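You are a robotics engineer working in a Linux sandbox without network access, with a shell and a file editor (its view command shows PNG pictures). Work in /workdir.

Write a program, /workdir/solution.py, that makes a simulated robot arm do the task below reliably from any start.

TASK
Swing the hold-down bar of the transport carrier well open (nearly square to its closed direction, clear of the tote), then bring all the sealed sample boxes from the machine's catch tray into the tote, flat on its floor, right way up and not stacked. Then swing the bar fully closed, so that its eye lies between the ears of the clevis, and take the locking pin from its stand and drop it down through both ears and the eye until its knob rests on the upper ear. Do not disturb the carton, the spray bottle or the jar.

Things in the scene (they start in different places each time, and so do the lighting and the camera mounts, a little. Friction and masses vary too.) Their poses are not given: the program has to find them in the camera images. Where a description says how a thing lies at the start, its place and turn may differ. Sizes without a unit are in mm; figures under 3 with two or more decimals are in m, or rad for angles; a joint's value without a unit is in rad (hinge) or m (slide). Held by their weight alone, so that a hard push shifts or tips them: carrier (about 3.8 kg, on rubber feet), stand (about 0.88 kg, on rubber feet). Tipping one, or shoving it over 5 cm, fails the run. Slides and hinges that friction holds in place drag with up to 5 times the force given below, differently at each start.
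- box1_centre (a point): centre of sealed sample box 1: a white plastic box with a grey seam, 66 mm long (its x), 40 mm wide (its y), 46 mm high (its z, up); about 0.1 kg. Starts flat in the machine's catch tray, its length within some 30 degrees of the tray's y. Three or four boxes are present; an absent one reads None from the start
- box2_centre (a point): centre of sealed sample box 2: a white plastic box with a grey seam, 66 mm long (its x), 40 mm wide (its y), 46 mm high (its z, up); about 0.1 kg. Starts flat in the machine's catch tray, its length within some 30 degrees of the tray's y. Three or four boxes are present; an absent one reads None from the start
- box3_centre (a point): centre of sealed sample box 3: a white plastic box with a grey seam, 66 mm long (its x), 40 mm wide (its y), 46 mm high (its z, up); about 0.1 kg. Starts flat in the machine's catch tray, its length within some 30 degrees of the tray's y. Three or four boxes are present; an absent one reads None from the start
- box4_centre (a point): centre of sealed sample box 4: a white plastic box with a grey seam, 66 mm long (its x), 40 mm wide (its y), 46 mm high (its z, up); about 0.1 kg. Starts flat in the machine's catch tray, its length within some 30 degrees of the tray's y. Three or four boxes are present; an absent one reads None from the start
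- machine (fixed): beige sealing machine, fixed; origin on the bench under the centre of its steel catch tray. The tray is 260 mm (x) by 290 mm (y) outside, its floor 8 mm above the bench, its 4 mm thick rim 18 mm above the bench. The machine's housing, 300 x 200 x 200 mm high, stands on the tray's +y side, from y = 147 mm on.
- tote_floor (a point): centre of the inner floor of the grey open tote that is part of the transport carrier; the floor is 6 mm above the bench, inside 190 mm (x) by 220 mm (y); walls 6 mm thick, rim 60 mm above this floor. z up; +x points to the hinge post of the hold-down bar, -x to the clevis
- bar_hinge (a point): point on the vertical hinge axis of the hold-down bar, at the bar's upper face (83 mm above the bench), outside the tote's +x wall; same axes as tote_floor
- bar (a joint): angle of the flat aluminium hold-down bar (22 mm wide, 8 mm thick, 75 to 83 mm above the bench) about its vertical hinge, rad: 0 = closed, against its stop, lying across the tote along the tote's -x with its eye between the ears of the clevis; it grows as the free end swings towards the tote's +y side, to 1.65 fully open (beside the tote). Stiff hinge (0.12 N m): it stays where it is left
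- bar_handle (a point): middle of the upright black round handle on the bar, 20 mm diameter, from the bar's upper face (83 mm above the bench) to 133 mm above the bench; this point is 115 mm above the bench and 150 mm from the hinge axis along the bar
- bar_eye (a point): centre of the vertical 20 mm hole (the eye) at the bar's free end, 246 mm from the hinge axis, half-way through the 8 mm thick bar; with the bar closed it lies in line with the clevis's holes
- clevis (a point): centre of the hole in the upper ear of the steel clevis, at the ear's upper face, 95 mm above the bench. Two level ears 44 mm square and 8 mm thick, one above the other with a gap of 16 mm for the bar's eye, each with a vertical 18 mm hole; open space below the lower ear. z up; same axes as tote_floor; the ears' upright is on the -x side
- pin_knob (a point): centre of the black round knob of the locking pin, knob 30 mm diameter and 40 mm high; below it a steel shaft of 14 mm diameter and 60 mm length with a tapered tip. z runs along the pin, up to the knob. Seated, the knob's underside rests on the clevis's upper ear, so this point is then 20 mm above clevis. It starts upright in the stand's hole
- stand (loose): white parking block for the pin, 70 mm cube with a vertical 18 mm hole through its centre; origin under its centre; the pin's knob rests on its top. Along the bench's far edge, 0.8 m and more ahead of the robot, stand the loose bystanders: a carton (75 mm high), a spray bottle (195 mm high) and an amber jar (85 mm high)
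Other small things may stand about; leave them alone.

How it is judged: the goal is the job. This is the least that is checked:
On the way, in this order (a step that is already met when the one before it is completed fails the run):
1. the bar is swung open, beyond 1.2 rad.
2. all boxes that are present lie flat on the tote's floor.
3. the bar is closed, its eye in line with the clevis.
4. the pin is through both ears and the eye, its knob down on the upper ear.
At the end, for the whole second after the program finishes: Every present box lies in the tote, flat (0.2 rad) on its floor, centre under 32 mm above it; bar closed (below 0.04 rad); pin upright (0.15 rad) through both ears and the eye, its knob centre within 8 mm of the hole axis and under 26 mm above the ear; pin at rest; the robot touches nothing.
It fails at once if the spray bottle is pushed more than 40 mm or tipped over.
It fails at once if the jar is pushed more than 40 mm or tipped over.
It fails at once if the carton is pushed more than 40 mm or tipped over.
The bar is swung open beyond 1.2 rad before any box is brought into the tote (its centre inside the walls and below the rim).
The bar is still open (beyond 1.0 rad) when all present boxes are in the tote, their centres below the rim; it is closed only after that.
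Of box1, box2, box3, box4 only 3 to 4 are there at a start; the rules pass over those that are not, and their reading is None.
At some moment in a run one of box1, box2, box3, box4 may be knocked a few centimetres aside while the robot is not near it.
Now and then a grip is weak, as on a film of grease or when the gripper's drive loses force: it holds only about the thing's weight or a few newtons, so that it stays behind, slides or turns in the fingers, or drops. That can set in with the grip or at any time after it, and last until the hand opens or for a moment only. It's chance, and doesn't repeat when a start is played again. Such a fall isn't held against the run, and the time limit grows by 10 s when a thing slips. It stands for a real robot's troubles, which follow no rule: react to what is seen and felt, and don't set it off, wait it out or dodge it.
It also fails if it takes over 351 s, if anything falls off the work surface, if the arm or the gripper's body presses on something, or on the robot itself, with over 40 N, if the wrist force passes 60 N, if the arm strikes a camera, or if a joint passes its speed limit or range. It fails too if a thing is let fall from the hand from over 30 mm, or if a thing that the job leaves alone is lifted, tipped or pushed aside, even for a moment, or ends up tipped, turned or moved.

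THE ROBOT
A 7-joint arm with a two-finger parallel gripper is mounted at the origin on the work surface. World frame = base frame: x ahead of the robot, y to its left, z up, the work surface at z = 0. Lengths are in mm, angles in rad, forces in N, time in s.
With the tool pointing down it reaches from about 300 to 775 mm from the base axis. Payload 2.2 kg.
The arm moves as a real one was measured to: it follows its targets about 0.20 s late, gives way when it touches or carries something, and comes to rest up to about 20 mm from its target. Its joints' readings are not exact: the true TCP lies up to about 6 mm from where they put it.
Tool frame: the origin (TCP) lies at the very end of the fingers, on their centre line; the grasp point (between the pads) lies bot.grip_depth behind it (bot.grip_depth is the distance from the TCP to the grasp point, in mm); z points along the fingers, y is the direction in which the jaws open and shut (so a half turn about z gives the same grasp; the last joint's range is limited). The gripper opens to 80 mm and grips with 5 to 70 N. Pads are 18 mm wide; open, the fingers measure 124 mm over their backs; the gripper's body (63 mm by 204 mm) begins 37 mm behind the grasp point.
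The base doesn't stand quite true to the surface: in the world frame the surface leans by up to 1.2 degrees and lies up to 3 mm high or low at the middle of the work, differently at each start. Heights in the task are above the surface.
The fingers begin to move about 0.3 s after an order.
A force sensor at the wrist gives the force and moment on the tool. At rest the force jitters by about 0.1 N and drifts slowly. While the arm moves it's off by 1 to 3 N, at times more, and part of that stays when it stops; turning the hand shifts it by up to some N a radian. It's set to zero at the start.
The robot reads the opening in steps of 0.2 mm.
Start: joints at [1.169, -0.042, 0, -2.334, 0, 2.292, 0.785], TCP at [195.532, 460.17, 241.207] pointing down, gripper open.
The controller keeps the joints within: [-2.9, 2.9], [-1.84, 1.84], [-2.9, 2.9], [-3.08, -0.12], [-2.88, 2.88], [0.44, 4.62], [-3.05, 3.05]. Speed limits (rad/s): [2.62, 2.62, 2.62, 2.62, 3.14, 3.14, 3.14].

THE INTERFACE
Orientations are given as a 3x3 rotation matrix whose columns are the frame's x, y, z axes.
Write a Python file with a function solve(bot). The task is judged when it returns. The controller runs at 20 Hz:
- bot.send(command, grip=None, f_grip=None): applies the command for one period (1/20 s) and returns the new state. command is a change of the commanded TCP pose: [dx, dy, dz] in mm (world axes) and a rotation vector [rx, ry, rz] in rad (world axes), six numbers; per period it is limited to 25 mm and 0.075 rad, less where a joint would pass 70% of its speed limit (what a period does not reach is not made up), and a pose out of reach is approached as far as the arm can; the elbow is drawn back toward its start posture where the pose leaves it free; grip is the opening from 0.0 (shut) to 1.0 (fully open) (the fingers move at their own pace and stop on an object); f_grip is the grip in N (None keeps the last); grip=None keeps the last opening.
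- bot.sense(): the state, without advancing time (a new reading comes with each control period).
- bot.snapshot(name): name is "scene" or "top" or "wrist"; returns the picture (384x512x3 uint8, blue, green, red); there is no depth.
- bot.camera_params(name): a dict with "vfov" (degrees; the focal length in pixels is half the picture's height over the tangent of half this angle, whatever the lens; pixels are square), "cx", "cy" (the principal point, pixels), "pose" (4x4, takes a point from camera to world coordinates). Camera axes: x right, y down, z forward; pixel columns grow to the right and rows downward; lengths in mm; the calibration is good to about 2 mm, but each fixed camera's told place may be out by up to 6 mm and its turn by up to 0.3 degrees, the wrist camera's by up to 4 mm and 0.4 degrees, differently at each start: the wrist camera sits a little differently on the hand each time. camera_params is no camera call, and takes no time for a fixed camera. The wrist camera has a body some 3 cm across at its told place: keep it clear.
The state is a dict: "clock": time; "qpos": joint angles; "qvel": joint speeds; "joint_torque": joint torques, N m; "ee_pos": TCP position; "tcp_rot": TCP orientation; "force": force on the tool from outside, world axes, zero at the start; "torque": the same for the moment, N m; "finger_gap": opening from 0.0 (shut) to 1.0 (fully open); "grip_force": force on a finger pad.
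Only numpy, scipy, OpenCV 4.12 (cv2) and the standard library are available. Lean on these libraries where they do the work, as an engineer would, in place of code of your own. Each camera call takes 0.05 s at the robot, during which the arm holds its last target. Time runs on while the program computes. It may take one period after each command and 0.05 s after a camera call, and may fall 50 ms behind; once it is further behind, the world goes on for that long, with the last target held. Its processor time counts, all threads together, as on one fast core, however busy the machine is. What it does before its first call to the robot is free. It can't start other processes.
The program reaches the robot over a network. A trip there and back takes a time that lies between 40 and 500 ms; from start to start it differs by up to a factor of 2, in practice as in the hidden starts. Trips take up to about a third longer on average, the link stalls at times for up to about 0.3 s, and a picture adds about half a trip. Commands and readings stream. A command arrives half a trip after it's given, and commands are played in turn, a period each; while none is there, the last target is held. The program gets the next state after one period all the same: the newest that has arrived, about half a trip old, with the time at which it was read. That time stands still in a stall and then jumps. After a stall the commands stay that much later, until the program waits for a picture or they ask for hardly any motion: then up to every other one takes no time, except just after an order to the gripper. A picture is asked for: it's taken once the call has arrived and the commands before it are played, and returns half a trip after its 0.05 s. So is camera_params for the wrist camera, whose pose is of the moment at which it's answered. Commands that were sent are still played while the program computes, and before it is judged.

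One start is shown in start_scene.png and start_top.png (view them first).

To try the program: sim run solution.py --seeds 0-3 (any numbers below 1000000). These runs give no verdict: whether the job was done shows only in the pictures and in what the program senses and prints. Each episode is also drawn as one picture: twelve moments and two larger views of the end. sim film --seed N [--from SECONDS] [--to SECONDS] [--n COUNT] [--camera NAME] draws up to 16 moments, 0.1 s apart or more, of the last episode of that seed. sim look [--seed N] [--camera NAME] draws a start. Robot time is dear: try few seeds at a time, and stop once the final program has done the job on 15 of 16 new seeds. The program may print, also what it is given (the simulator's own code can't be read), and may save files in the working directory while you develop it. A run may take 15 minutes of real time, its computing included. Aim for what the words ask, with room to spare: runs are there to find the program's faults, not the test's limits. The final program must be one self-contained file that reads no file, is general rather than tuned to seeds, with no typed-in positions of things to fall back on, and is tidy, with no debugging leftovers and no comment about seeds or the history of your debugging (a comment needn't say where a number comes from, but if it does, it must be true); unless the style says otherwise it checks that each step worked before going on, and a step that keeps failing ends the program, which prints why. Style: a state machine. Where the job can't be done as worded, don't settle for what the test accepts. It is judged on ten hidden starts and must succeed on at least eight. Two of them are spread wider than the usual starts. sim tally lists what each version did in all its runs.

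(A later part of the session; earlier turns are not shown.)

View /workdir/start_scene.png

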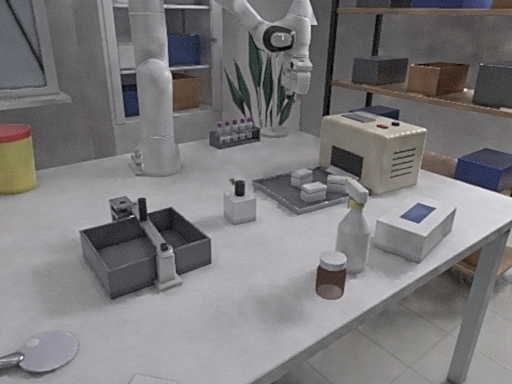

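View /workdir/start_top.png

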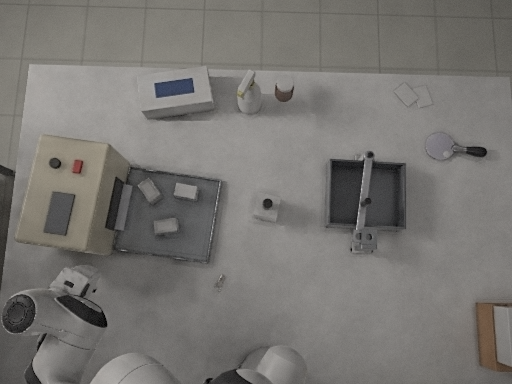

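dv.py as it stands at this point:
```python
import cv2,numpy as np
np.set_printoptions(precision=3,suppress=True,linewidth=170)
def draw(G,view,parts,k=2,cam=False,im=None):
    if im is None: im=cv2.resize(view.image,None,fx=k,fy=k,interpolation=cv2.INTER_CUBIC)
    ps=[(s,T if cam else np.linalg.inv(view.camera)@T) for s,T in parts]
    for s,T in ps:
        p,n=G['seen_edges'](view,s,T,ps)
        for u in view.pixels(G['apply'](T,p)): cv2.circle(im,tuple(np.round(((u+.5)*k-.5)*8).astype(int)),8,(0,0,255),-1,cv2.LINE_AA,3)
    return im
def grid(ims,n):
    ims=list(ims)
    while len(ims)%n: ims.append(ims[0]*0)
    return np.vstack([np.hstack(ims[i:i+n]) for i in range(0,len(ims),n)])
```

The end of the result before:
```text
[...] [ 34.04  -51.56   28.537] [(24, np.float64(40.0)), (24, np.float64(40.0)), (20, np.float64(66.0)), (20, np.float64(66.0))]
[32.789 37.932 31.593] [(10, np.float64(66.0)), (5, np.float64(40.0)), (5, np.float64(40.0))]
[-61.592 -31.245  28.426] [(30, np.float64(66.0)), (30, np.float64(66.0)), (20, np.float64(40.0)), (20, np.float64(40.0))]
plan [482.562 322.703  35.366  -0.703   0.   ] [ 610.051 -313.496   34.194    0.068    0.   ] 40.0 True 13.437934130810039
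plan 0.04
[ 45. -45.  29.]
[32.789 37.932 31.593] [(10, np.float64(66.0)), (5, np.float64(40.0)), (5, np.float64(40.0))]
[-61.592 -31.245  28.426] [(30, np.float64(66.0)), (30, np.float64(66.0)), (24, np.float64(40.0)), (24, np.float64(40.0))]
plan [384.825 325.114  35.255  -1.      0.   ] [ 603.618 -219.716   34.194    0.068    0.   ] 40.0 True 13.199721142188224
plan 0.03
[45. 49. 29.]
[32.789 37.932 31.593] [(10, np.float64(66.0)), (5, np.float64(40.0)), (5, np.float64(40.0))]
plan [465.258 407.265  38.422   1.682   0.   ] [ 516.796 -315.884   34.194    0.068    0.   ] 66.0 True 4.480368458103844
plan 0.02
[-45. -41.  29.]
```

```bash
cd /workdir; time sim run dev.py --seeds 0
```

```text
seed 0: ran (164.12 s, 3.7 s of it while the program computed)
  peaks (forces smoothed over 0.04 s; joint_speed as a share of its limit): {'wrist_N': 11.17, 'joint_speed': 0.58}
  printed:
       0.1 s  survey
          .1.7 top [ 562.2 -271.6    1.1] y0.069 | 0.375 | [440.7 358.9   1.3] y0.194 | [463.4 -21.3   0. ] y0.300
          .9.0 mount [ 77.6   7.5 -92.3] y1.571 | [ 81.1   5.5 -89.6] y1.571
          .11.8 carrier [ 560.6 -278.5    1.5] y0.077 | 0.374 | 0.789
      11.8 s  open_bar
          .15.5 carrier [ 561.4 -275.4    1.2] y0.079 | 0.374 | 0.671
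          .29.1 carrier [ 565.7 -274.     3.6] y0.082 | 1.523 | 0.673
      29.1 s  choose_box
          .33.7 tray [441.5 356.4  -7.5] y0.207 | B0[385.5 323.3  30.3] y2.14 s0.77 B0[464.3 408.9  29.5] y-3.05 s0.76 B0[483.5 320.2  31.1] y2.47 s0.71
          .33.7 plan [483.45 320.2   35.05  -0.67   0.  ] | [ 614.24 -315.14   36.72    0.08    0.  ] | 40.000 | True | 13.310
      33.7 s  pick_box
          .36.0 box B0[483.5 320.2  31.1] y2.47 s0.71 | B0[479.9 323.2  35.4] y2.45 s0.64
      41.2 s  carry_box
          .50.7 set down False | -3.331 | [-0.87  0.4   1.79] | [-0.37 -0.   -3.67 -0.    0.    0.  ]
      52.4 s  check_tote
          .54.1 carrier [ 562.  -276.2    0.9] y0.079 | 1.535 | 0.867
          .54.1 tote [ 562.  -276.2    0.9] y0.079 | B0[ 613.5 -317.4   26.6] y0.09 s0.82
      54.1 s  choose_box
          .59.2 tray [441.6 356.6  -6.5] y0.208 | B0[464.2 409.   29.8] y-3.05 s0.73 B0[347.  325.5  30.6] y1.67 s0.71
          .59.2 plan [347.02 325.54  34.61   1.67   0.  ] | [ 602.97 -223.82   33.9     0.08    0.  ] | 40.000 | True | 12.827
      59.2 s  pick_box
          .63.8 box B0[347.  325.5  30.6] y1.67 s0.71 | B0[346.1 326.8  35.8] y1.68 s0.74
      70.0 s  carry_box
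          .81.2 set down False | 1.613 | [-0.74  0.31  4.6 ] | [-1.3   0.42 -8.61 -0.    0.    0.  ]
      83.0 s  check_tote
          .84.9 carrier [ 562.2 -276.     1. ] y0.080 | 1.536 | 0.915
          .84.9 tote [ 562.2 -276.     1. ] y0.080 | B0[ 614.1 -316.7   28.5] y0.09 s0.84 B0[ 604.6 -226.4   27.8] y-3.08 s0.79 B0[ 614.3 -274.9   36. ] y0.08 s0.59
      84.9 s  choose_box
          .89.9 tray [440.  359.8  -8.2] y0.210 | B0[464.1 409.1  28.8] y-3.05 s0.73
          .89.9 plan [464.41 405.96  32.84   1.66   0.  ] | [ 510.83 -239.02   33.78    0.08    0.  ] | 66.000 | True | -0.940
      89.9 s  pick_box
          .94.8 box B0[464.1 409.1  28.8] y-3.05 s0.73 | B0[462.7 405.4  34.2] y-3.03 s0.62
     100.9 s  carry_box
          .111.5 set down False | -3.051 | [-1.03  0.62  2.79] | [-0.36  0.18 -3.95 -0.   -0.   -0.  ]
     113.0 s  check_tote
          .114.7 carrier [ 562.2 -276.1    1. ] y0.079 | 1.534 | 0.941
          .114.7 tote [ 562.2 -276.1    1. ] y0.079 | B0[ 614.2 -316.9   28.3] y0.09 s0.81 B0[ 604.6 -226.3   27.8] y-3.07 s0.81 B0[ 515.7 -242.8   27.8] y1.63 s0.75 B0[ 614.6 -274.2   35.5] y0.08 s0.58
     114.7 s  choose_box
     114.7 s  close_bar
          .116.9 carrier [ 565.8 -273.9    3. ] y0.081 | 1.524 | 0.651
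          .133.3 carrier [ 566.6 -276.3    0.3] y0.081 | 0.003 | 0.512
     133.3 s  pick_pin
          .137.8 stand [457.9 -26.2  -4.9] y0.256 | [457.1 -25.2  85.1] y0.256 | 0.867
     147.3 s  insert_pin
          .151.8 pin [ -5.3  -0.3 -11.7] y0.001 | 0.718
          .151.8 carrier [ 568.2 -273.2    0.8] y0.082 | 0.002 | 0.703
          .155.0 aimed [-0.6  -0.14  4.28]
          .158.7 inserted True | [-10.22   3.07 -63.19] | [-6.84  3.45  6.86]
          .159.8 seated 
     161.9 s  check_pin
          .162.7 knob [ 429.2 -285.1  112.8] y0.082 | [-5.22 -0.76 -2.7 ] | 0.650
    Done after 163 s.
    saved data/run_16149228.pkl trips [0.1583, 0.1583, 0.17500000000000004]
seed 0 drawn, picture: /workdir/pics/film_2_0.png
1 run

real	2m47.233s
user	0m0.030s
sys	0m0.018s
```

View /workdir/pics/film_2_0.png

```bash
cd /workdir; cat > show.py <<'E'
import sys,pickle,lib
from lib import *
from dv import *
def des(a):
    if isinstance(a,tuple) and a[0]=='V':
        v=View(a[1],dict(vfov=np.degrees(2*np.arctan(192/a[2])),cx=a[3][0],cy=a[3][1]),a[4],a[5]);v.clear=a[6];return v
    if isinstance(a,tuple) and a[0]=='B': return Box(*a[1:])
    if isinstance(a,list): return [des(b) for b in a]
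    return a
def load(f):
    R,L=pickle.load(open(f,'rb'));return [(n,t,des(a)) for n,t,a in R],L
def pic(n,t,a,k=1.3):
    v=a[0];P=[]
    if n=='top': P=[(CARRIER,a[1]),(BAR,bar_pose(a[1],a[2])),(MACHINE_OUTLINE,a[3]),(STAND,a[4])]
    if n=='mount': v=a[1];v.camera=v.hand@a[3];P=[(PADS,v.hand)]
    if n=='carrier': P=[(CARRIER,a[1]),(BAR,bar_pose(a[1],a[2]))]
    if n=='tray': P=[(TRAY,a[1])]
    if n in('tray','tote','box','seek'): P+=[(BOXES[b.rest],b.frame) for b in a[2]]
    if n=='stand': P=[(STAND,a[1]),(KNOB,a[2])]
    if n=='pin': P=[(PIN,v.hand@a[1])]
    if n=='knob': P=[(KNOB,a[1])]
    im=draw(vars(lib),v,P,k=k);cv2.putText(im,'%s %.0f'%(n,t),(5,20),0,.7,(0,255,255),2);return im
if __name__=='__main__':
    R,L=load(sys.argv[1]);names=sys.argv[2].split(',');t0,t1=map(float,sys.argv[3:5]) if len(sys.argv)>3 else (0,999)
    ims=[pic(n,t,a) for n,t,a in R if a and isinstance(a[0],View) and (n in names or names==['all']) and t0<=t<=t1]
    cv2.imwrite('m.png',grid(ims,3))
E
python3 show.py data/run_16149228.pkl all 130 170; cp m.png m2.png;  python3 show.py data/run_16149228.pkl tray,box,tote 0 120
```

View /workdir/m2.png

View /workdir/m.png

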